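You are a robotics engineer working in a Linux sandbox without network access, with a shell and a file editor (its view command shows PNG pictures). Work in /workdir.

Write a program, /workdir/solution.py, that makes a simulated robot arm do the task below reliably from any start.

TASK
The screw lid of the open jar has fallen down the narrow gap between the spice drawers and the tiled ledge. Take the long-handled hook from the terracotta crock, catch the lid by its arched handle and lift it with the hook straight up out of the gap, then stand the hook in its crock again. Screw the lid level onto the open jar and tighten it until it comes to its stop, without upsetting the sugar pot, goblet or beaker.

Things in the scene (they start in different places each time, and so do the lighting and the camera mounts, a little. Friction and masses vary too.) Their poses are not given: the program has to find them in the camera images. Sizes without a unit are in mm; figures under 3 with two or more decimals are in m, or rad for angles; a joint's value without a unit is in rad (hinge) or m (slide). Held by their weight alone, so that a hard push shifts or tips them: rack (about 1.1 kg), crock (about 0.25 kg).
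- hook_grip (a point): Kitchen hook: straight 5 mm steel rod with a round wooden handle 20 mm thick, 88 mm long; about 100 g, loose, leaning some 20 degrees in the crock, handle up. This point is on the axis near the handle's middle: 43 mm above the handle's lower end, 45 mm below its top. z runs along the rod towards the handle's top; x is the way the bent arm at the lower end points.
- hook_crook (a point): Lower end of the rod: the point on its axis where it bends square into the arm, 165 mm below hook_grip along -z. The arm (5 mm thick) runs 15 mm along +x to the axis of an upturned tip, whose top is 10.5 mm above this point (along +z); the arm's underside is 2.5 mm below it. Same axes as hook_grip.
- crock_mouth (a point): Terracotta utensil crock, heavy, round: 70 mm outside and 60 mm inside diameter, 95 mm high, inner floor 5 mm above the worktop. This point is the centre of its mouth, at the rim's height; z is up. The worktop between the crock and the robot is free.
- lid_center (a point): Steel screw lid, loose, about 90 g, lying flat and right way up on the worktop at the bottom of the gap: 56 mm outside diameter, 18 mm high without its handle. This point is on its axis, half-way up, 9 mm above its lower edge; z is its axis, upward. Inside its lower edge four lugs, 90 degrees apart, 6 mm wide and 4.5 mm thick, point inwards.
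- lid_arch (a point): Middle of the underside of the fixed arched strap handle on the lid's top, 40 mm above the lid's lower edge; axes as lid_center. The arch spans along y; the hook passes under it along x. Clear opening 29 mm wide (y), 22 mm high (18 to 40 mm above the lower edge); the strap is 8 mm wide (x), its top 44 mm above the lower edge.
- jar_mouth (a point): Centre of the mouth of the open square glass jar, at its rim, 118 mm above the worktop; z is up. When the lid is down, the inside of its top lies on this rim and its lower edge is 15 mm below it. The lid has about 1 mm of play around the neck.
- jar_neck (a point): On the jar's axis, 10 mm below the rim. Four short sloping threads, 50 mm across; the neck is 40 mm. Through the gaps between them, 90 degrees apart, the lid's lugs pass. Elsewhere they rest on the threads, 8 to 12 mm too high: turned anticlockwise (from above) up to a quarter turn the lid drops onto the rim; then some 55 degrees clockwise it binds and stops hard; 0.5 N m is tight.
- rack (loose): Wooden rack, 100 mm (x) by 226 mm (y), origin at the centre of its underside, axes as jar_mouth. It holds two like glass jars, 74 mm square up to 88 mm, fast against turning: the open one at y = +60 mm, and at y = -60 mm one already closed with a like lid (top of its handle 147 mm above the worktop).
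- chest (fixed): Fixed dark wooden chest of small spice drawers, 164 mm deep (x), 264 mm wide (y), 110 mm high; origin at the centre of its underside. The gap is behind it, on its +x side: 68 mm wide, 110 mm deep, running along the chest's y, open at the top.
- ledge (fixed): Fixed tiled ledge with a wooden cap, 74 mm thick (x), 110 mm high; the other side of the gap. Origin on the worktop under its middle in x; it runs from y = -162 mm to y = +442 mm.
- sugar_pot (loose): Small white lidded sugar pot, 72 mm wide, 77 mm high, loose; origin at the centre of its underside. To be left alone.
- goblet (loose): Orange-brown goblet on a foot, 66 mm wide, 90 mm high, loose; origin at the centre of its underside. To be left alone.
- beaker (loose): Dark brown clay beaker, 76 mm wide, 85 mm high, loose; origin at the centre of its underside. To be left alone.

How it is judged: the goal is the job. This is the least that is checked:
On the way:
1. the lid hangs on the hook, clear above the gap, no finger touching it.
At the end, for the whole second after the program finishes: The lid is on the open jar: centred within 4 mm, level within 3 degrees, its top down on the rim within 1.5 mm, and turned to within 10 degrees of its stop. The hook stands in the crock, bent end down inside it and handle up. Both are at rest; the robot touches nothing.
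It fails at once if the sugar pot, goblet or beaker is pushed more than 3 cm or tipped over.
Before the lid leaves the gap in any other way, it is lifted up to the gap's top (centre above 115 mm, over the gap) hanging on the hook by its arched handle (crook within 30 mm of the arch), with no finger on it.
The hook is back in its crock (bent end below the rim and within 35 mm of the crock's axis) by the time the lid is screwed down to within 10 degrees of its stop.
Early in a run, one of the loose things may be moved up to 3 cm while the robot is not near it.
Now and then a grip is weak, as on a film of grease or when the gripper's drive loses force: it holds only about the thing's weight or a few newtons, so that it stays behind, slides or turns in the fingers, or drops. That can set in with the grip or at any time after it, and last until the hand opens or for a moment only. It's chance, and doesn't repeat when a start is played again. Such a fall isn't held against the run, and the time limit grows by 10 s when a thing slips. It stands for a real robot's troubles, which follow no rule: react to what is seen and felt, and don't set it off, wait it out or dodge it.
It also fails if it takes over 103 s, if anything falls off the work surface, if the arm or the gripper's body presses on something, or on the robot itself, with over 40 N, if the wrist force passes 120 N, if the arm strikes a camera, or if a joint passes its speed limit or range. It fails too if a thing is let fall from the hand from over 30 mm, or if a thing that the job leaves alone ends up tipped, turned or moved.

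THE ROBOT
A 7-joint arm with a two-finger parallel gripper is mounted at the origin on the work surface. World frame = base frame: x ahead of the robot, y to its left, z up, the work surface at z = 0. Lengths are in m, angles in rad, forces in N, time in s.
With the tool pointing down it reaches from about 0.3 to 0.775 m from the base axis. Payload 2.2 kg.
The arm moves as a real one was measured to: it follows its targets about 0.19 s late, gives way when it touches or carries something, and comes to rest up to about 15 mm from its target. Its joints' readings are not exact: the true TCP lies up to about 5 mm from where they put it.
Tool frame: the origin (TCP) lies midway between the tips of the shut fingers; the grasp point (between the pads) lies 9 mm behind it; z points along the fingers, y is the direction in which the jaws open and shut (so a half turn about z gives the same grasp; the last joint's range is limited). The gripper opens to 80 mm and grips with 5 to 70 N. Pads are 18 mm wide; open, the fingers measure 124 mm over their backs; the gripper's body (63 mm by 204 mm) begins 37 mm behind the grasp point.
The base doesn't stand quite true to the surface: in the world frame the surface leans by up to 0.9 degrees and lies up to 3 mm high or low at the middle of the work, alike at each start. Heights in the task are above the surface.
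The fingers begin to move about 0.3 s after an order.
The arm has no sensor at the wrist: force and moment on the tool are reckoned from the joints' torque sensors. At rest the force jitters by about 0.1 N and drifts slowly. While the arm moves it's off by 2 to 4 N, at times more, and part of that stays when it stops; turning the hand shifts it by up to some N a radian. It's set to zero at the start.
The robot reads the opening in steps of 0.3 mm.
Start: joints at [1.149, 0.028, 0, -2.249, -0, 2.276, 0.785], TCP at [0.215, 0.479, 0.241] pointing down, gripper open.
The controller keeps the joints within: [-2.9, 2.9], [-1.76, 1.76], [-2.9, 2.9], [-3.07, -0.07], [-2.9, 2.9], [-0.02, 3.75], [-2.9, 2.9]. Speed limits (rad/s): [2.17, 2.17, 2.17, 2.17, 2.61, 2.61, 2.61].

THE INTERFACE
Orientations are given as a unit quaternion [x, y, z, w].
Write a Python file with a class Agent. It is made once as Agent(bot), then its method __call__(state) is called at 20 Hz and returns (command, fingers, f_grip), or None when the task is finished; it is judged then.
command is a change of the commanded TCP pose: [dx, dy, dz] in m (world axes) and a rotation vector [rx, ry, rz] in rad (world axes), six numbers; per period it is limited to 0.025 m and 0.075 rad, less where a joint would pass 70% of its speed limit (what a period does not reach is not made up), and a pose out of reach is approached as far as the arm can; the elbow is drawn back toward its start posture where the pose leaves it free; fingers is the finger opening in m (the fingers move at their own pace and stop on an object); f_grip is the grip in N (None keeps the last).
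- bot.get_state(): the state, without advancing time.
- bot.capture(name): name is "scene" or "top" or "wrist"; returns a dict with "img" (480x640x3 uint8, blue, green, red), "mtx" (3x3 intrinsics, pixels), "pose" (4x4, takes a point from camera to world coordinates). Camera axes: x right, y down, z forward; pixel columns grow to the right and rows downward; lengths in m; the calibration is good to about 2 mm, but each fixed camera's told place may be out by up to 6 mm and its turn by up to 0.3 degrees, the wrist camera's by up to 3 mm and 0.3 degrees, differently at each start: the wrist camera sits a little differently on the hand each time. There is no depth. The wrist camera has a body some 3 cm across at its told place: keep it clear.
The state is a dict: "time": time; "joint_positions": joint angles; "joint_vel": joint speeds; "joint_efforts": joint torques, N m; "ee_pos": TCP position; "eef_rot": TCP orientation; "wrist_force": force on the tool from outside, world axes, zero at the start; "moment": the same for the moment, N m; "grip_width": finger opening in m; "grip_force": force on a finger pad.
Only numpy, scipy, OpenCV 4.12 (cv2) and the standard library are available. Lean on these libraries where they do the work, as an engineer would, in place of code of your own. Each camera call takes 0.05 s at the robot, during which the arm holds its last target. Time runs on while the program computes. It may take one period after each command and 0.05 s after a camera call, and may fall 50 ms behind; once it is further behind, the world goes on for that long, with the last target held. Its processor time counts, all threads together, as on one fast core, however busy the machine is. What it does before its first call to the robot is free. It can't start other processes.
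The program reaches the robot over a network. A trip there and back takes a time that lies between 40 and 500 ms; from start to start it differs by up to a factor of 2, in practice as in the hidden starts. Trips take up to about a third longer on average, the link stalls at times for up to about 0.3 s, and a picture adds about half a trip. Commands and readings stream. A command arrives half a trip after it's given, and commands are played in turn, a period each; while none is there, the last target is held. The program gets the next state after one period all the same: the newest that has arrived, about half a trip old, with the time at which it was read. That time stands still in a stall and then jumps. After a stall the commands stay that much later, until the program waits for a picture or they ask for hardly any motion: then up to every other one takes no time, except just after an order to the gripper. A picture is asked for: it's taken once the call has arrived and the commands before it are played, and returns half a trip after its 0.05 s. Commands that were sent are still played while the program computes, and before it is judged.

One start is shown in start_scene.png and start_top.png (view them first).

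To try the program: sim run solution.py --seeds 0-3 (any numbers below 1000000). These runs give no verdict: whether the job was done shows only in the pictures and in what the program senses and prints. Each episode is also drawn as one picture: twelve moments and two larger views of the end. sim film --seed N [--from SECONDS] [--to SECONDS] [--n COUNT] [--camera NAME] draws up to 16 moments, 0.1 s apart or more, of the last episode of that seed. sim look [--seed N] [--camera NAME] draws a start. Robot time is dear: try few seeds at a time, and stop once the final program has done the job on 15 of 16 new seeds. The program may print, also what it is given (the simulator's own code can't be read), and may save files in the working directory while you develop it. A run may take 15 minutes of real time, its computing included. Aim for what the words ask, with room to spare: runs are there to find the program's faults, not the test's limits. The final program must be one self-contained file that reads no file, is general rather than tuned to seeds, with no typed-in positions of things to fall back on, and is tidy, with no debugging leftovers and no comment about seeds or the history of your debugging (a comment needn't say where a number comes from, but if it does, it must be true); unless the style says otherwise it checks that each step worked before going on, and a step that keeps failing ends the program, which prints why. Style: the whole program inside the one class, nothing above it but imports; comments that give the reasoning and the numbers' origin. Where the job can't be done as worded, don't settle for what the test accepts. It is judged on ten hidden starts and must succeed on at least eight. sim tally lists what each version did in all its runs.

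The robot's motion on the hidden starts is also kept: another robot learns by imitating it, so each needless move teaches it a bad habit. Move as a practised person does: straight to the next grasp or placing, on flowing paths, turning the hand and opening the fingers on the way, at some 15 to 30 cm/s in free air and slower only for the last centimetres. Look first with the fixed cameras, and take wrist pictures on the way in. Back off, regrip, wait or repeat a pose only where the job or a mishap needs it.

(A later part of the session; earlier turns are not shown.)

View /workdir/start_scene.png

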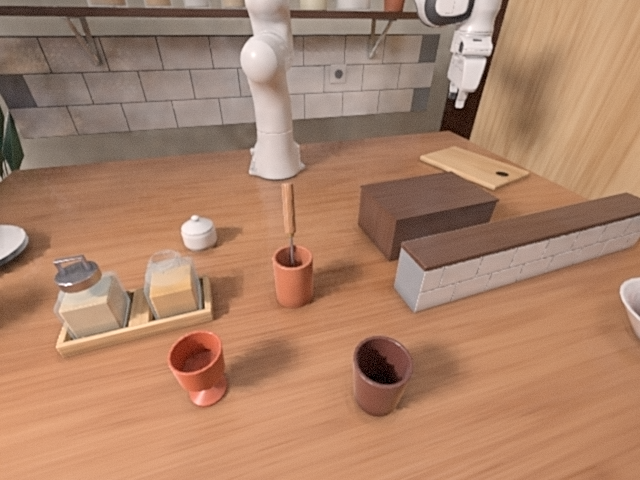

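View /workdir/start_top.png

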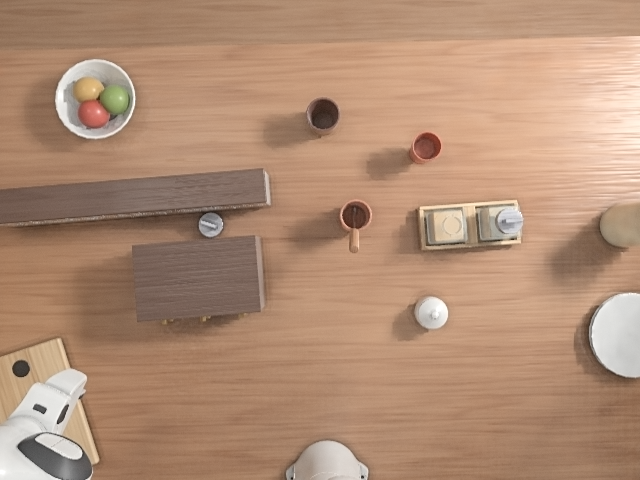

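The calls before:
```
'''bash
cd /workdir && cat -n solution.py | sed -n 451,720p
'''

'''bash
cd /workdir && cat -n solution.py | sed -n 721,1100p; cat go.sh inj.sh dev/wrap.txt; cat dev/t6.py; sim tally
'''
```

```text
   451	
   452	    def settle(self, tolerance, seconds):
   453	        yield from self.wait(seconds, lambda: np.linalg.norm(((self.tool - self.ref) @ self.held)[:3, 3]) < tolerance)
   454	
   455	    @staticmethod
   456	    def rise_of(read):
   457	        """A function giving, once a period, a reading's rise over half a second, which is free of its drift."""
   458	        past = deque([read()] * 14, 14)
   459	
   460	        def rise():
   461	            past.append(read())
   462	            return past[-1] - np.median(list(past)[:6])
   463	        return rise
   464	
   465	    def contact(self):
   466	        """A test for something in the way below. A moving arm's force is off by up to 4 N, so a light touch
   467	        counts only if it has also halted the arm."""
   468	        rise = self.rise_of(lambda: self.state["wrist_force"][2])
   469	        halted = lambda: np.linalg.norm(self.jacobians()[0][:3] @ self.state["joint_vel"]) < 0.012
   470	        return lambda: rise() > (2.5 if halted() else 7)
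   471	
   472	    def feel(self, *legs):
   473	        """Moves down until something is felt, and leaves the height to the arm's own springiness."""
   474	        touched = self.contact()
   475	        self.stiff[2] = 0
   476	        return (yield from self.move(*legs, until=touched)) or (yield from self.wait(0.4, touched))
   477	
   478	    def weak(self):
   479	        return self.state["grip_force"] < 0.8 * self.GRIP
   480	
   481	    def failing(self):
   482	        """Weak for 0.3 s. What a shorter lapse has done, the next picture shows."""
   483	        return self.limp > 6
   484	
   485	    def grasp(self, thing, width):
   486	        """True if the fingers close firmly at this width (as read in trials; the pads give a little)."""
   487	        self.fingers = 0.0
   488	        yield from self.wait(0.3)
   489	        yield from self.wait(1.2, lambda: not self.weak())
   490	        yield from self.wait(self.DT)
   491	        self.held, self.width = np.linalg.solve(self.tool, thing), self.state["grip_width"]
   492	        return abs(self.width - width) < 0.003 and not self.weak()
   493	
   494	    def release(self, opening):
   495	        self.held, self.fingers = None, opening
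   496	        self.stiff[:] = 0
   497	        yield from self.wait(1.5, lambda: self.state["grip_width"] > min(self.width + 0.008, opening - 0.002))
   498	        self.stiff[:] = 1
   499	
   500	    def aim(self, pose):
   501	        """Sets the reference pose and restarts the servo's prediction from where the arm is."""
   502	        self.ref, self.refs, self.model = pose, deque([pose] * 20, 20), self.tool
   503	
   504	    def servo(self):
   505	        """The command that brings the tool to the reference pose to about 0.5 mm, in spite of dry friction that
   506	        leaves it several mm short. Gains and delays were tuned on a model of the arm fitted to logged moves."""
   507	        speed = self.twist(self.ref, self.refs[-1]) / self.DT
   508	        self.pace = np.linalg.norm(speed[:3])
   509	        self.late = max(0.0, self.late - (self.pace < 0.005) * self.DT / 2)  # the queue drains at rest
   510	        # The error is taken against where an ideal arm would be by now, so that mere lag is not corrected;
   511	        # as that lag is uncertain, up to a period's travel along the path does not count either.
   512	        self.refs.append(self.ref)
   513	        due = self.refs[-1 - min(round((np.median(self.trips) + self.late + 0.14) / self.DT), 19)]
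   514	        step = 0.3 * self.twist(due, self.model)
   515	        self.model = self.shifted(self.model, step)
   516	        error = self.twist(self.model, self.tool)
   517	        weighted = step * [1, 1, 1, .01, .01, .01]  # a radian counts as 0.1 m
   518	        error -= step * np.clip(error @ weighted / (step @ weighted + 1e-12), -1, 1)
   519	        error *= self.stiff * (not self.stalled)
   520	        calm = 1 / (1 + step @ weighted / (0.06 * self.DT) ** 2)  # feedback fades out above 6 cm/s
   521	        limit = np.array([.02, .02, .02, .06, .06, .06])
   522	        self.trim = np.clip(self.trim + calm * self.DT * error * [1.4, 1.4, 1.4, .6, .6, .6], -limit, limit)
   523	        # Each joint is pushed the way it should go by a little less than its friction. The elbow's slow drift
   524	        # back to its start posture counts too: joints that it keeps moving are not stuck, and would hunt.
   525	        J, J_spring = self.jacobians()
   526	        inverse, elbow = np.linalg.pinv(J), self.state["joint_positions"][2]
   527	        drift = (np.eye(7) - inverse @ J)[:, 2] * (np.clip(elbow, -.02, .02) - elbow)
   528	        way = np.tanh((inverse @ (error + 0.3 * speed) + 0.4 * drift + 0.03 * self.state["joint_vel"]) / 0.004)
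   529	        self.push += 0.7 * (0.85 * self.FRICTION * way - self.push)
   530	        lead = J @ np.linalg.solve(self.K_JOINT + J_spring.T @ self.K_TOOL @ J_spring, self.push)
   531	        command = self.twist(self.shifted(self.ref, self.trim + 0.4 * calm * error + lead), self.sent)
   532	        # Within the controller's limits, so that what was sent is what it has.
   533	        command /= max(1, np.linalg.norm(command[:3]) / 0.024, np.linalg.norm(command[3:]) / 0.072)
   534	        self.sent = self.shifted(self.sent, command)
   535	        return command
   536	
   537	    def jacobians(self):
   538	        """At the TCP, and at the point near the flange where the fit put the tool spring."""
   539	        T, axes, origins = np.eye(4), [], []
   540	        for (a, d, sa), q in zip(self.DH, self.state["joint_positions"]):
   541	            ca, c, s = 1 - abs(sa), np.cos(q), np.sin(q)
   542	            T = T @ [[c, -s, 0, a], [s * ca, c * ca, -sa, -d * sa], [s * sa, c * sa, ca, d * ca], [0, 0, 0, 1]]
   543	            axes.append(T[:3, 2])
   544	            origins.append(T[:3, 3])
   545	        return [np.vstack([np.cross(axes, T[:3, 3] + T[:3, 2] * reach - origins).T, np.transpose(axes)])
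   546	                for reach in (0.219, 0.125)]
   547	
   548	    # ---------------------------------------------------------------- finding the things
   549	    # Limits on scores lie well below what the things scored in trial pictures.
   550	
   551	    def steel_discs(self, view, centre, reach, res, count=1):
   552	        """Places of lids lying at the centre's height, with their contrast: steel is bluer than wood."""
   553	        peaks = self.locate(view, np.add(centre, [0, 0, .018]), reach, res, lambda f: f[..., 1], .036,
   554	                            self.disc(.028, .007), count=count)
   555	        return [(pos - [0, 0, .018], contrast) for pos, _, contrast in peaks]
   556	
   557	    def walls(self):
   558	        """The long top edges of chest and ledge in the gap's frame, which lies mid-gap on the worktop."""
   559	        return np.vstack([self.line([x, -.08, .11], [x, .08, .11], 11) for x in (-.198, -.034, .034, .108)])
   560	
   561	    def find_gap(self, top):
   562	        """The gap's frame and the lid's place. The chest alone can be faint: it is sought around the lid."""
   563	        trials = []
   564	        for lid, contrast in self.steel_discs(top, [*self.REACH[0], 0], self.REACH[1], .003, count=4):
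   565	            x, score = self.scan(lambda X: self.support(top, self.walls(), self.upright(X)),
   566	                                 lid[0] + np.linspace(-.008, .008, 5), lid[1], 0, np.radians(np.arange(-30, 31)))
   567	            trials.append((score * contrast, lid, self.level(x[:3], x[3])))
   568	        quality, lid, gap = max(trials, key=lambda trial: trial[0])
   569	        if quality < .1:
   570	            raise self.GiveUp("no lid is seen in the gap")
   571	        chest = self.rectangle(.164, .264, .11, 10, 14) - [.116, 0, 0]
   572	        x, _ = self.scan(lambda X: self.support(top, chest, gap @ self.upright(X)), 0, np.arange(-.13, .13, .002), 0, 0)
   573	        return gap @ self.frame(x[:3]), lid
   574	
   575	    def fit_gap(self, view, gap):
   576	        x, _ = self.scan(lambda X: self.support(view, self.walls(), gap @ self.upright(X)),
   577	                         np.linspace(-.008, .008, 33), 0, (-.003, 0, .003), np.linspace(-.04, .04, 11))
   578	        return gap @ self.level([x[0], 0, 0], x[3])
   579	
   580	    def is_in_gap(self, pos):
   581	        x, y, _, _ = np.linalg.solve(self.gap, [*pos, 1])
   582	        return pos[2] < .05 and abs(x) < .04 and abs(y) < .15
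   583	
   584	    def is_over_wall(self, points):
   585	        x, y, _ = np.moveaxis((points - self.gap[:3, 3]) @ self.gap[:3, :3], -1, 0)
   586	        return (abs(x + .116) < .082) & (abs(y) < .132) | (abs(x - .071) < .037) & (y > -.162)
   587	
   588	    def fit_lid(self, view, guess, reach, rise=0.0):
   589	        """The pose of an upright lid within `reach` of the guess and `rise` of its height, or None."""
   590	        (pos, contrast), = self.steel_discs(view, guess, reach, .001)
   591	        top, strap = self.arc(.028, .018, 40), self.rectangle(.008, .036, .044, 3, 12)  # 36 mm: from pictures
   592	        place = self.along_sight(view, pos)
   593	        x, round_score = self.fit(lambda X: self.support(view, top, place(X), .1),
   594	                                  np.zeros(4), [.003, .003, rise, 0], 15)
   595	        arch, near = lambda X: self.support(view, strap, place(X), .015), np.array([-.001, 0, .001])
   596	        s, _ = self.scan(arch, x[0] + near, x[1] + near, x[2], np.radians(np.arange(0, 180, 2)))
   597	        s, arch_score = self.fit(arch, s, [.001, .001, 0, .06], 10)
   598	        return place(np.r_[x[:3], s[3]][None])[0] if contrast > .1 and round_score + arch_score > .8 else None
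   599	
   600	    def find_lid(self, top):
   601	        """The loose lid, wherever it has come to rest upright."""
   602	        closed = self.at_height(top, (self.jar @ [0, -.12, -self.SKIRT, 1])[:3], 0)
   603	        for pos, _ in self.steel_discs(top, [*self.REACH[0], 0], self.REACH[1], .003, count=5):
   604	            raised = self.at_height(top, pos, self.WALL_TOP)
   605	            if self.is_over_wall(raised) or self.on_jar(raised):
   606	                pos = raised
   607	            lid = self.fit_lid(top, pos, .006) if np.linalg.norm(pos - closed) > .04 else None
   608	            if lid is not None:
   609	                return lid
   610	        raise self.GiveUp("the lid is not seen lying upright")
   611	
   612	    def freest_yaw(self, top):
   613	        """The grip on a lid on the worktop that keeps hand and camera furthest from whatever stands about."""
   614	        spot, res = self.lid[:3, 3], .004
   615	        plan, corner = self.plan(top, spot + [0, 0, .06], .2, res)
   616	        grid = np.dstack([*np.indices(plan.shape[:2]) * res, np.zeros(plan.shape[:2])]) + [*corner, 0]
   617	        unlike_wood = (abs(plan - np.median(plan, (0, 1))) > [.5, .2, .15]).any(2)
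   618	        handle = (self.leaning(self.stand[None])[0] @ [0, 0, .2, 1])[:2]
   619	        taken = (unlike_wood & (np.linalg.norm(grid - spot, axis=2) > .045) | self.is_over_wall(grid)
   620	                 | (np.linalg.norm(grid[..., :2] - handle, axis=2) < .02))
   621	        room = np.minimum(cv2.distanceTransform(np.uint8(~taken), cv2.DIST_L2, 3) * res, .03)
   622	        outline = np.vstack([self.rectangle(.063, .204, 0, 4, 12), self.arc(.015, 0, 8) + self.mount[:3, 3]])[:, 0]
   623	
   624	        def freedom(yaw):
   625	            points = spot + outline @ self.down(spot, yaw)[:3, :3].T
   626	            cells = room[tuple(np.int32((points[:, :2] - corner) / res).T)]
   627	            return cells.min() + cells.mean() - .002 * abs(yaw)
   628	        return max(self.quarter_turned(self.yaw_of(self.lid), spot) + np.arange(-3, 10) * np.pi / 8, key=freedom)
   629	
   630	    def find_crocks(self, view, centre, reach, count=1):
   631	        """Places of red, round mouths; over the whole worktop the goblet's is among them."""
   632	        rim = np.vstack([self.arc(r, .095, 24) for r in (.03, .035)])
   633	        peaks = self.locate(view, [*centre[:2], .095], reach, .003, lambda f: f[..., 2], .05,
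   634	                            self.disc(.035, .012), count=count)
   635	        fits = [self.fit(lambda X: self.support(view, rim, self.upright(X)), [*pos[:2], 0, 0], [.012, .012, 0, 0], 14)
   636	                for pos, _, _ in peaks]
   637	        return [x[:3] for x, score in fits if score > .4]
   638	
   639	    def leaning(self, X):
   640	        """Hook poses, crook on the crock's floor and rod on its rim. A row is the crock's place (3), the
   641	        azimuth at which the rod touches, its lean, and how far it leans askew of that azimuth."""
   642	        azimuth, lean, skew = X[:, 3:6].T
   643	        rot = Rot.from_euler("ZY", np.c_[azimuth + skew + np.pi, -lean])
   644	        rim = X[:, :3] + np.c_[.0273 * np.cos(azimuth), .0273 * np.sin(azimuth), np.full(len(X), .095)]
   645	        return self.frames(rim - rot.apply([0, 0, 1]) * .0875 / np.cos(lean)[:, None], rot)
   646	
   647	    def hook_edges(self, view, hook, top=.208):
   648	        """Outlines of rod and handle from this camera. The faceted handle looks 9.6 mm in radius in pictures."""
   649	        eye = np.linalg.solve(hook, view["pose"][:, 3])[:3]
   650	        return self.tube([0, 0, .01], [0, 0, .09], .0025, eye, 8), self.tube([0, 0, .125], [0, 0, top], .0096, eye, 10)
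   651	
   652	    def find_hook(self, view, crocks):
   653	        """The hook leaning in one of these crocks, as a row for `leaning`, or None."""
   654	        if not crocks:
   655	            return None
   656	        sides = np.vstack([self.line([0, s * r, a], [0, s * r, b], 8)
   657	                           for s in (1, -1) for r, a, b in ((.0025, .02, .1), (.0096, .125, .205))])
   658	        x, _ = max((self.scan(lambda X: self.support(view, sides, self.leaning(X)), *crock,
   659	                              np.radians(np.arange(0, 360, 2)), (.36, .44, .53), (-.15, 0, .15)) for crock in crocks),
   660	                   key=lambda trial: trial[1])
   661	        edges = np.vstack([*self.hook_edges(view, self.leaning(x[None])[0]), self.arc(.0093, .21, 12)])
   662	        # One view says little about the lean. With its tip against the wall the hook leans 0.435 rad.
   663	        x, score = self.fit(lambda X: self.support(view, edges, self.leaning(X)) - (X[:, 4] - .435) ** 2
   664	                            - .2 * X[:, 5] ** 2, [*x[:4], .46, x[5]], [0, 0, 0, .12, .14, .2], 30)
   665	        return x if score > .4 else None
   666	
   667	    def lying(self, X):
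   668	        """Poses of a hook lying on crook and handle, x taken as up; a row is its middle's place and its heading."""
   669	        return self.upright(X) @ self.frame([-.105, 0, .0025], Rot.from_euler("zy", [np.pi, np.pi / 2 - .06]))
   670	
   671	    def fit_lying_hook(self, view, x, reach):
   672	        rod, handle = self.hook_edges(view, self.lying(x[None])[0])
   673	        ends = np.vstack([self.line([0, -.007, z], [0, .007, z], 4) for z in (.122, .21)])
   674	        score = lambda T: (self.contrast(view, rod, T, 1, .03) + self.support(view, np.vstack([handle, ends]), T)) / 2
   675	        moved = lambda X: np.c_[x[:3] + X[:, :3] @ self.level(x[:3], x[3])[:3, :3].T, x[3] + X[:, 3]]
   676	        d, _ = self.scan(lambda X: score(self.lying(moved(X))), 0, np.arange(-reach, reach, .001), 0,
   677	                         np.linspace(-.1, .1, 15))
   678	        d, best = self.fit(lambda X: score(self.lying(moved(X))), d, [reach, .002, 0, .02])
   679	        return moved(d[None])[0], best
   680	
   681	    def find_lying_hook(self, top):
   682	        """A fallen hook: its rod is a steel line that was not in the first picture."""
   683	        change = dict(top, f=top["f"] - self.first["f"])
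   684	        line = lambda x, y: ((abs(x) < .055) & (abs(y) < .003), (abs(x) < .055) & (abs(abs(y) - .009) < .003))
   685	        trials = []
   686	        for pos, yaw, _ in self.locate(change, [*self.REACH[0], 0], (.35, .6), .003, lambda f: np.clip(f[..., 1], 0, .15),
   687	                                       .06, line, np.radians(np.arange(0, 180, 3)), count=3):
   688	            raised = self.at_height(top, pos, self.WALL_TOP)
   689	            pos = raised if self.is_over_wall(raised) else pos
   690	            for heading in yaw, yaw + np.pi:  # the hook's middle is 44 mm from the rod's
   691	                x = np.r_[(self.level(pos, heading) @ [.044, 0, 0, 1])[:3], heading]
   692	                trials.append(self.fit_lying_hook(top, x, .02))
   693	        x, score = max(trials, key=lambda trial: trial[1])
   694	        if score < .35 or self.is_in_gap(x[:3]):
   695	            raise self.GiveUp("the hook has fallen where the hand cannot get at it")
   696	        return x
   697	
   698	    def steel(self, view, edges, poses):
   699	        return self.support(view, edges, poses) + self.contrast(view, edges, poses, 1, .05)
   700	
   701	    def crook_score(self, view, poses):
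   702	        """The arm seen from above: a bright, bluish bar that ends. Its nose is dark, so it is put 4 mm up."""
   703	        shiny = lambda edges: self.contrast(view, edges, poses, 0, .05) + self.contrast(view, edges, poses, 1, .05)
   704	        arm, beyond = (self.tube([a, 0, 0], [b, 0, 0], .0022, np.array([0, 0, 1]), 5)
   705	                       for a, b in ((.004, .0145), (.0175, .0225)))
   706	        return shiny(arm) + (shiny(self.arc(.0025, .004, 3, 0, .8) + [.015, 0, 0]) - np.maximum(shiny(beyond), 0)) / 2
   707	
   708	    def shaft_edges(self, view, hook):
   709	        """Rod, and handle up to the fingers with its lower end."""
   710	        eye = np.linalg.solve(hook, view["pose"][:, 3])
   711	        rod, sides = self.hook_edges(view, hook, top=.165)
   712	        return rod, np.vstack([sides, self.arc(.0096, .122, 14, np.arctan2(eye[1], eye[0]), 1.1)])
   713	
   714	    def fit_held_hook(self, view, held):
   715	        """Corrects the hook's pose in the hand by some mm: first the handle's place, then swing and twist."""
   716	        tool = view["tool"]
   717	        twist = self.yaw_of(tool) - self.yaw_of(tool @ held)
   718	        hook = tool @ held @ self.level([0, 0, 0], twist)  # its x is now the tool's, along which it can swing
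   719	        rod, handle = self.shaft_edges(view, hook)
   720	        steps = np.linspace(-.005, .005, 25)
```

```text
   721	        end, handle_score = self.scan(lambda X: self.support(view, handle, hook @ self.upright(X))
   722	                                      + self.steel(view, rod, hook @ self.upright(X)) / 4, steps, steps, 0, 0)
   723	        shaft = lambda X: hook @ self.frames(end[:3] + X[:, :3], Rot.from_euler("yx", X[:, :2] / [-.122, .122]))
   724	        crook = lambda X: shaft(X) @ self.upright(X * [0, 0, 0, 1])
   725	        x, tip_score = self.scan(lambda X: self.steel(view, rod, shaft(X)) / 4 + self.crook_score(view, crook(X)) / 2
   726	                                 - .25 * abs(np.sin((X[:, 3] + twist) / 2)) ** .5,  # untwisted, unless it is plain
   727	                                 np.linspace(-.008, .008, 27), (-.0007, 0, .0007), 0,
   728	                                 np.radians(np.arange(-180, 180, 12)) - twist)
   729	        return np.linalg.solve(tool, crook(x[None])[0]), min(handle_score, tip_score)
   730	
   731	    def track_hook(self, view):
   732	        """Updates the hook's pose in the hand. True if it has slid or swung enough to need a new grip."""
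   733	        held, score = self.fit_held_hook(view, self.held)
   734	        if score < .65:
   735	            rod, handle = self.shaft_edges(view, view["tool"] @ self.held)
   736	            # It can swing about the pads' axis and slide along its own. A row is swing, side shift, slide.
   737	            slipped = lambda X: (self.frames(X * [0, 1, 0] - [0, 0, .009], Rot.from_euler("y", X[:, :1]))
   738	                                 @ self.frame([0, 0, .009]) @ self.held @ self.frames(X * [0, 0, -1], Rot.identity()))
   739	            seen = lambda T: (self.support(view, handle, T) + self.steel(view, rod, T) / 4
   740	                              + self.crook_score(view, T) / 4)
   741	            x, _ = self.scan(lambda X: seen(view["tool"] @ slipped(X)), np.radians(np.arange(-26, 27, .8)),
   742	                             (-.002, 0, .002), np.arange(-.006, .04, .002))
   743	            other, other_score = self.fit_held_hook(view, slipped(x[None])[0])
   744	            if other_score > score:
   745	                held = other
   746	        change, self.held = self.twist(held, self.held), held
   747	        return abs(change[2]) > .01 or np.linalg.norm(change[3:5]) > .15
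   748	
   749	    def lid_hangs(self, view):
   750	        """A steel disc of the size it has on the hook stands out more than one of its size on the worktop."""
   751	        below = (view["tool"] @ self.held @ [.0075, 0, -.0375, 1])[:3]
   752	        (_, hanging), = self.steel_discs(view, below, .018, .002)
   753	        (_, lying), = self.steel_discs(view, [*below[:2], 0], .04, .002)
   754	        return hanging > max(.15, lying)
   755	
   756	    def find_jar(self, top):
   757	        """The frame of the open jar's mouth."""
   758	        def jars(x, y):
   759	            d = np.maximum(abs(x), abs(abs(y) - .06)) - .037
   760	            return d < 0, (d > 0) & (d < .03)
   761	        (pos, yaw, _), = self.locate(top, [*self.REACH[0], .088], self.REACH[1], .005, lambda f: f @ [.5, 1, 0], .14,
   762	                                     jars, np.radians(np.arange(-40, 41, 5)))
   763	        # The rack's rail (18 mm high, judging by pictures) and the closed lid.
   764	        edges = np.vstack([self.rectangle(.1, .226, .018, 10, 20), self.arc(.028, .121, 30) - [0, .06, 0]])
   765	        x, score = self.fit(lambda X: self.support(top, edges, self.upright(X)),
   766	                            [*pos[:2], 0, yaw], [.012, .018, 0, .1], 35)
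   767	        if score < .35:
   768	            raise self.GiveUp("the rack is not seen")
   769	        return self.level(x[:3], x[3]) @ self.frame([0, .06, self.RIM])
   770	
   771	    def fit_mouth(self, view):
   772	        """The glass rim shows as a faint bright ring, 18 to 20 mm in radius. Keeping only thin ridges, and
   773	        capping them, stops the rack's far stronger edges from outvoting it."""
   774	        kernel = cv2.getStructuringElement(cv2.MORPH_ELLIPSE, (9, 9))
   775	        ridges = lambda f: np.minimum(cv2.morphologyEx(f[..., 0].copy(), cv2.MORPH_TOPHAT, kernel), .025)
   776	        ring = lambda x, y: (abs(np.hypot(x, y) - .019) < .0007, abs(abs(np.hypot(x, y) - .019) - .0022) < .0005)
   777	        (pos, _, _), = self.locate(view, self.jar[:3, 3], .03, .0005, ridges, .024, ring)
   778	        rim, place = np.vstack([self.arc(.02, 0, 48), self.arc(.018, 0, 48)[:, ::-1]]), self.along_sight(view, pos)
   779	        x, score = self.fit(lambda X: self.contrast(view, rim, place(X), 0, .01), np.zeros(4), [.0015, .0015, .007, 0])
   780	        return place(x[None])[0, :3, 3] if score > .28 else None
   781	
   782	    def fit_held_lid(self, view):
   783	        """The lid's pose in the hand, or None if it is not sitting level there."""
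   784	        lid = view["tool"] @ self.held
   785	        front = self.yaw_of(view["tool"]) - self.yaw_of(lid)
   786	        edges = np.vstack([self.arc(.028, .018, 60, front, 2.3), self.arc(.028, 0, 24, front, .7)])
   787	        place = lambda X: lid @ self.upright(X)
   788	        x, score = self.fit(lambda X: self.support(view, edges, place(X)), np.zeros(4), [.005, .005, .006, 0], 40)
   789	        return np.linalg.solve(view["tool"], place(x[None])[0]) if score > .45 else None
   790	
   791	    # ---------------------------------------------------------------- vision tools
   792	
   793	    def look(self, name):
   794	        """A picture with its channels brightness, blueness and redness ("f") and their gradients. They are made
   795	        of logarithms, so that shadows and lighting hardly change a contrast."""
   796	        before = self.bot.get_state()["time"]
   797	        view = self.bot.capture(name)
   798	        self.sense(self.bot.get_state())
   799	        # A picture takes 0.05 s and one and a half trips, and leaves no command waiting.
   800	        self.trips.append(np.clip((self.state["time"] - before - 0.05) / 1.5 - self.late, 0.04, 0.5))
   801	        self.late = 0.0
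   802	        self.aim(self.ref)
   803	        log = cv2.GaussianBlur(cv2.LUT(view["img"], np.log(np.arange(20, 276, dtype=np.float32))), (0, 0), 0.8)
   804	        view["f"] = cv2.transform(log, np.float32([[1 / 3, 1 / 3, 1 / 3], [1.5, 0, -1.5], [0, -2, 2]]))
   805	        view["grad"] = [cv2.Sobel(view["f"], -1, i, 1 - i, scale=1 / 8) for i in (1, 0)]
   806	        view["P"] = view["mtx"] @ np.linalg.inv(view["pose"])[:3]
   807	        if name == "wrist":
   808	            view["tool"] = view["pose"] @ np.linalg.inv(self.mount)
   809	        return view
   810	
   811	    @staticmethod
   812	    def plan(view, centre, reach, res):
   813	        """The picture as a map of the level plane through `centre` (rows x, columns y), and its corner."""
   814	        n = np.int32(np.multiply(reach, [1, 1]) / res)
   815	        corner = np.array(centre[:2]) - n * res
   816	        warp = view["P"] @ [[0, res, corner[0]], [res, 0, corner[1]], [0, 0, centre[2]], [0, 0, 1]]
   817	        return cv2.warpPerspective(view["f"], warp, (2 * n[1] + 1, 2 * n[0] + 1), borderMode=cv2.BORDER_REPLICATE,
   818	                                   flags=cv2.INTER_LINEAR | cv2.WARP_INVERSE_MAP), corner
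   819	
   820	    def locate(self, view, centre, reach, res, feature, size, shape, yaws=(0,), count=1):
   821	        """(place, yaw, contrast) where the feature is most above its surroundings. `shape` maps x, y within
   822	        `size` to masks of the inside and the surroundings."""
   823	        plan, corner = self.plan(view, centre, np.add(reach, size), res)
   824	        plan, k = np.float32(feature(plan)), int(size / res)
   825	        x, y = np.mgrid[-k:k + 1, -k:k + 1] * res
   826	        masks = (shape(x * np.cos(a) + y * np.sin(a), y * np.cos(a) - x * np.sin(a)) for a in yaws)
   827	        maps = np.array([cv2.matchTemplate(plan, np.float32(a / a.sum() - b / b.sum()), cv2.TM_CCORR) for a, b in masks])
   828	        best, peaks = maps.max(0), []
   829	        for _ in range(count):
   830	            _, contrast, _, (j, i) = cv2.minMaxLoc(best)
   831	            pos = np.r_[corner + np.array([i + k, j + k]) * res, centre[2]]
   832	            peaks.append((pos, yaws[maps[:, i, j].argmax()], contrast))
   833	            cv2.circle(best, (j, i), k, -9, -1)
   834	        return peaks
   835	
   836	    @staticmethod
   837	    def disc(r, margin):
   838	        return lambda x, y: (np.hypot(x, y) < r, abs(np.hypot(x, y) - r - margin / 2) < margin / 2)
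   839	
   840	    @staticmethod
   841	    def gradients(view, edges, poses):
   842	        """For each pose and each short edge of a model, the channels' gradients across it and along it."""
   843	        P = np.float32(view["P"] @ poses)
   844	        q = np.float32(edges.reshape(-1, 3)) @ P[:, :, :3].transpose(0, 2, 1) + P[:, None, :, 3]
   845	        q = (q[..., :2] / q[..., 2:]).reshape(len(P), -1, 2, 2)
   846	        middle, t = (q[:, :, 0] + q[:, :, 1]) / 2, q[:, :, 1] - q[:, :, 0]
   847	        t /= np.hypot(t[..., :1], t[..., 1:]) + 1e-9
   848	        gx, gy = (cv2.remap(g, middle, None, cv2.INTER_LINEAR) for g in view["grad"])
   849	        return gx * t[..., 1:] - gy * t[..., :1], gx * t[..., :1] + gy * t[..., 1:]
   850	
   851	    def support(self, view, edges, poses, soft=0.03):
   852	        """How much of the model lies on edges of any kind, up to 1. A gradient of `soft` counts half."""
   853	        across, along = (np.sqrt(np.einsum("...i,...i", g, g)) for g in self.gradients(view, edges, poses))
   854	        g = across - 0.7 * along
   855	        return (g / (abs(g) + soft)).mean(1)
   856	
   857	    def contrast(self, view, edges, poses, channel, soft):
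   858	        """Likewise for edges with more of one channel on their left, which is inside an arc or a tube."""
   859	        g = self.gradients(view, edges, poses)[0][..., channel]
   860	        return (g / (abs(g) + soft)).mean(1)
   861	
   862	    @staticmethod
   863	    def scan(score, *axes):
   864	        """The best row on a grid, and its score."""
   865	        X = np.stack(np.meshgrid(*axes), -1).reshape(-1, len(axes))
   866	        scores = score(X)
   867	        return X[scores.argmax()], scores.max()
   868	
   869	    @staticmethod
   870	    def fit(score, guess, span, rounds=25):
   871	        """The best row within `span` of the guess, and its score."""
   872	        guess, span = np.array(guess, float), np.array(span) + 1e-9
   873	        start = np.vstack([guess, guess + span * np.random.default_rng(0).uniform(-1, 1, (39, len(guess)))])
   874	        best = differential_evolution(lambda X: -score(X.T), np.c_[guess - span, guess + span], init=start,
   875	                                      maxiter=rounds, tol=0, mutation=(0.4, 0.9), recombination=0.8,
   876	                                      vectorized=True, updating="deferred", polish=False, rng=0)
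   877	        return best.x, -best.fun
   878	
   879	    @staticmethod
   880	    def at_height(view, pos, z):
   881	        """The point at height z that looks to be in the same place."""
   882	        eye = view["pose"][:3, 3]
   883	        return eye + (pos - eye) * (z - eye[2]) / (pos[2] - eye[2])
   884	
   885	    def along_sight(self, view, pos):
   886	        """Maps rows (dx, dy, dz, yaw) to upright poses near `pos`. Taking dz along the line of sight keeps it
   887	        independent of the others, which speeds up a fit."""
   888	        ray = self.at_height(view, pos, pos[2] + 1) - pos
   889	        return lambda X: self.upright(np.c_[pos + X[:, :3] * [1, 1, 0] + X[:, 2:3] * ray, X[:, 3]])
   890	
   891	    # ---------------------------------------------------------------- edge models: arrays of short 3D segments
   892	
   893	    @staticmethod
   894	    def line(a, b, n):
   895	        p = np.linspace(a, b, n + 1)
   896	        return np.stack([p[:-1], p[1:]], 1)
   897	
   898	    @staticmethod
   899	    def arc(r, z, n, middle=0.0, half=np.pi):
   900	        a, r = middle + np.linspace(-half, half, n + 1), r / np.cos(half / n)  # the segments' middles lie on r
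   901	        p = np.c_[r * np.cos(a), r * np.sin(a), np.full(n + 1, z)]
   902	        return np.stack([p[:-1], p[1:]], 1)
   903	
   904	    def rectangle(self, a, b, z, na, nb):
   905	        c = np.array([[-a, -b, 2 * z], [a, -b, 2 * z], [a, b, 2 * z], [-a, b, 2 * z]]) / 2
   906	        return np.vstack([self.line(c[i], c[(i + 1) % 4], (na, nb)[i % 2]) for i in range(4)])
   907	
   908	    def tube(self, a, b, r, eye, n):
   909	        """The two sides of a cylinder from a to b, seen from `eye`."""
   910	        a, b = np.array(a, float), np.array(b, float)
   911	        axis = (b - a) / np.linalg.norm(b - a)
   912	        out = eye - a - axis * ((eye - a) @ axis)
   913	        k = min(r / np.linalg.norm(out), 0.9)
   914	        near, side = out * k * k, np.cross(axis, out) * k * np.sqrt(1 - k * k)
   915	        return np.vstack([self.line(a + near + side, b + near + side, n),
   916	                          self.line(b + near - side, a + near - side, n)])
   917	
   918	    # ---------------------------------------------------------------- poses
   919	
   920	    @staticmethod
   921	    def frames(pos, rot):
   922	        T = np.tile(np.eye(4), (len(pos), 1, 1))
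   923	        T[:, :3, :3], T[:, :3, 3] = rot.as_matrix(), pos
   924	        return T
   925	
   926	    def frame(self, pos, rot=Rot.identity()):
   927	        return self.frames([pos], rot)[0]
   928	
   929	    def upright(self, X):
   930	        return self.frames(X[:, :3], Rot.from_euler("z", X[:, 3:4]))
   931	
   932	    def level(self, pos, yaw):
   933	        return self.frame(pos, Rot.from_euler("z", yaw))
   934	
   935	    def down(self, pos, yaw):
   936	        return self.frame(pos, Rot.from_euler("xz", [np.pi, yaw]))
   937	
   938	    def hook_at(self, pos, yaw):
   939	        """The hook upright with the middle of its arm, where the lid hangs, at this place."""
   940	        return self.level(pos, yaw) @ self.frame([-.0075, 0, 0])
   941	
   942	    def centred(self, hook):
   943	        """Moved across the gap so that the middle of the arm is in the middle of the gap."""
   944	        return self.shifted(hook, -self.gap[:3, 0] * np.linalg.solve(self.gap, hook @ [.0075, 0, 0, 1])[0])
   945	
   946	    def up(self, T, dz):
   947	        return self.shifted(T, [0, 0, dz])
   948	
   949	    def shifted(self, T, step):
   950	        """Moved by a shift and, if given, a rotation vector, both in world axes."""
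   951	        step = np.r_[step, np.zeros(6 - len(step))]
   952	        return self.frame(T[:3, 3] + step[:3], Rot.from_rotvec(step[3:]) * Rot.from_matrix(T[:3, :3]))
   953	
   954	    @staticmethod
   955	    def twist(A, B):
   956	        """The step that shifts B to A."""
   957	        return np.r_[A[:3, 3] - B[:3, 3], Rot.from_matrix(A[:3, :3] @ B[:3, :3].T).as_rotvec()]
   958	
   959	    def coords(self, T):
   960	        """A tool pose as place, tilt from straight down (2) and yaw. The yaw is wrapped about the last joint's
   961	        middle, so that a path between two such rows never runs through that joint's limit."""
   962	        tilt = Rot.align_vectors(T[:3, 2], [0, 0, -1])[0]
   963	        middle = self.mid_yaw(T[:3, 3])
   964	        yaw = middle + self.wrap(self.yaw_of(tilt.inv().as_matrix() @ T[:3, :3]) - middle)
   965	        return np.r_[T[:3, 3], tilt.as_rotvec()[:2], yaw]
   966	
   967	    @staticmethod
   968	    def mid_yaw(pos):
   969	        """The tool's yaw at this place with the last joint at zero; it reads pi/4 with the tool's x outwards."""
   970	        return np.arctan2(pos[1], pos[0]) + np.pi / 4
   971	
   972	    @staticmethod
   973	    def yaw_of(T):
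   974	        return np.arctan2(T[1, 0], T[0, 0])
   975	
   976	    @staticmethod
   977	    def wrap(angle, period=2 * np.pi):
   978	        return (angle + period / 2) % period - period / 2
#!/bin/bash
cd /workdir; cat ${2:-solution.py} dev/wrap.txt > dev/dbg.py
sim run dev/dbg.py --seeds $1 > last.log; cat last.log >> all.log
awk '/^seed [0-9]+:/{s=$2; sub(":","",s)} /^ *ID /{print "mv data/tmp_"$2".pkl data/run_"s".pkl"}' last.log | sh
grep -v "^ *ID " last.log
#!/bin/bash
# usage: inj.sh seeds "{seed:(step,delay,kind,duration)}"
cd /workdir; python3 - "$2" <<'P'
import sys,pickle,zlib
plan={'%08x'%zlib.crc32(pickle.load(open('data/start_%d.pkl'%k,'rb'))['top']['pose'].tobytes()):v for k,v in eval(sys.argv[1]).items()}
open('dev/dbg.py','w').write(open('solution.py').read()+open('dev/wrap.txt').read()+open('dev/inj.txt').read().replace('@PLAN@',repr(plan)))
P
sim run dev/dbg.py --seeds $1 > last.log; cat last.log >> all.log
awk '/^seed [0-9]+:/{s=$2; sub(":","",s)} /^ *ID /{print "mv data/tmp_"$2".pkl data/run_"s".pkl"}' last.log | sh
grep -v "^ *ID " last.log


import pickle as _pk, zlib as _zl, traceback as _tb, inspect as _in, sys as _sy
_Base = Agent
def _fmt(x):
    if isinstance(x,np.ndarray) and x.shape==(4,4): return '<%s yaw %.1f>'%(x[:3,3],np.degrees(np.arctan2(x[1,0],x[0,0])))
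    if isinstance(x,(float,np.floating)): return '%.4g'%x
    if isinstance(x,(tuple,list)): return '('+', '.join(map(_fmt,x))+')'
    return getattr(x,'__name__',None) or str(x)
class Agent(_Base):
    rec=None
    def __init__(s, bot):
        super().__init__(bot); s.L=[]; s.V=[]; s.N=[]; s.id=None; s.sc=[]
        np.set_printoptions(precision=4, suppress=True, linewidth=200)
    def look(s, name):
        v=super().look(name); v['n']=len(s.V)
        s.V.append(dict(img=v['img'],mtx=v['mtx'],pose=v['pose'],name=name,t=s.state['time'],tool=v.get('tool'),held=s.held))
        if s.id is None: s.id='%08x'%_zl.crc32(v['pose'].tobytes()); print('ID',s.id)
        return v
    def gradients(s,v,e,T):
        if s.rec: s.N.append((s.rec,v['n'],e@T[0,:3,:3].T+T[0,:3,3]))
        return _Base.gradients(v,e,T)
    def _best(s,score,r):
        s.rec=s.cur; score(r[0][None]); s.rec=None; s.sc.append(round(float(r[1]),2)); return r
    def fit(s,score,*a,**k): return s._best(score,_Base.fit(score,*a,**k))
    def scan(s,score,*a,**k): return s._best(score,_Base.scan(score,*a,**k))
    def locate(s,*a,**k):
        r=super().locate(*a,**k); s.sc.append('L%.2f'%r[0][2]); return r
    def __call__(s, st):
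        try: r=super().__call__(st)
        except Exception: print(_tb.format_exc()); r=None
        s.L.append((s.state,s.ref,s.sent,s.held))
        w=s.held is not None and s.weak()
        if w!=getattr(s,'_w',False): print('%.2f WEAK'%st['time'],w,st['grip_force']); s._w=w
        if r is None: _pk.dump((s.L,s.V,s.N),open('/workdir/data/tmp_%s.pkl'%s.id,'wb'))
        return r
def _wrapv(n):
    f=getattr(_Base,n)
    def g(s,*a,**k):
        o=getattr(s,'cur',None); s.cur=n; s.sc=[]; h=s.held; r=f(s,*a,**k); s.cur=o; print('%.2f   %s'%(s.state['time'],n),_fmt(r),*s.sc,_fmt(h) if 'held' in n else ''); return r
    setattr(Agent,n,g)
def _wrapg(n):
    f=getattr(_Base,n)
    def g(s,*a,**k):
        r=yield from f(s,*a,**k); x=''
        if n in('feel',) : x=_fmt(s.tool@s.held if s.held is not None else s.tool)
        if n=='tighten' and s.lid is not None: x='final %s rel %.1f'%(s.lid[:3,3]-s.jar[:3,3]+[0,0,.015],np.degrees(s.wrap(s.yaw_of(s.lid)-s.yaw_of(s.jar),np.pi/2)))
        print('%.2f %s ->'%(s.state['time'],n),_fmt(r),x); return r
    g.__name__=n; setattr(Agent,n,g)
for _n,_f in list(vars(_Base).items()):
    if _in.isgeneratorfunction(_f):
        if _n not in('move','wait','settle','run','release'): _wrapg(_n)
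    elif _n.startswith(('find_','fit_','lid_','track_','freest')) and callable(_f): _wrapv(_n)
from t1 import *
import time,io,contextlib,traceback
ims=[]
for sd in (6,7,8,10,11,12,13):
    L,V,N=load('drops/a%d'%sd);print('==',sd)
    a,first=get(V[0],L);a.first=first;a.mount=np.linalg.solve(V[1]['tool'],V[1]['pose'])
    with contextlib.redirect_stdout(io.StringIO()):
        a.gap,_=a.find_gap(first);a.stand=a.find_hook(first,a.find_crocks(first,*a.REACH,count=3))
    a.bot.v=V[-2];top=a.look('top');a.N=[];t=time.process_time();E=[]
    try:
        cr=a.find_crocks(top,a.stand,.05);st=a.find_hook(top,cr);a.jar=a.find_jar(top);a.lid=a.find_lid(top);print('in gap',a.is_in_gap(a.lid[:3,3]));E=[a.N[-1][2]]
        if st is None:
            x=a.find_lying_hook(top);T=a.lying(x[None])[0];E.append(np.vstack(a.hook_edges(top,T))@T[:3,:3].T+T[:3,3])
        elif a.lid[2,3]<.05 and not a.is_in_gap(a.lid[:3,3]):
            T=a.down(a.lid[:3,3]+[0,0,.06],a.freest_yaw(top));E.append(np.vstack([a.rectangle(.063,.204,0,4,12),a.arc(.015,0,8)+[.08,.016,0]])@T[:3,:3].T+T[:3,3])
    except a.GiveUp as e: print('GIVEUP',e)
    print(time.process_time()-t);ims.append(zoom(top,E,290,250,200,600))
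cv2.imwrite('../pics/a.png',tile(ims,3))
version 1, dev/cap.py: 20 runs, on seeds 0-19; peak wrist force 0 N, highest fall 0 mm, largest shift of a thing to be left alone 0 mm
version 2, dev/cap.py: 20 runs, on seeds 0-19; peak wrist force 0 N, highest fall 0 mm, largest shift of a thing to be left alone 0 mm
version 3, dev/ex1.py: 1 runs, on seeds 0; peak wrist force 1 N, highest fall 0 mm, largest shift of a thing to be left alone 0 mm
version 4, dev/dbg.py: 1 runs, on seeds 0; peak wrist force 23 N, highest fall 20 mm, largest shift of a thing to be left alone 0 mm
version 5, dev/dbg.py: 1 runs, on seeds 0; peak wrist force 7 N, highest fall 0 mm, largest shift of a thing to be left alone 0 mm
version 6, dev/dbg.py: 3 runs, on seeds 0-2; peak wrist force 10 N, highest fall 0 mm, largest shift of a thing to be left alone 0 mm
version 7, dev/dbg.py: 3 runs, on seeds 3-5; peak wrist force 15 N, highest fall 0 mm, largest shift of a thing to be left alone 0 mm
version 8, dev/dbg.py: 8 runs, on seeds 6-13; peak wrist force 14 N, highest fall 201 mm, largest shift of a thing to be left alone 0 mm
The program as it stands hasn't run.
```

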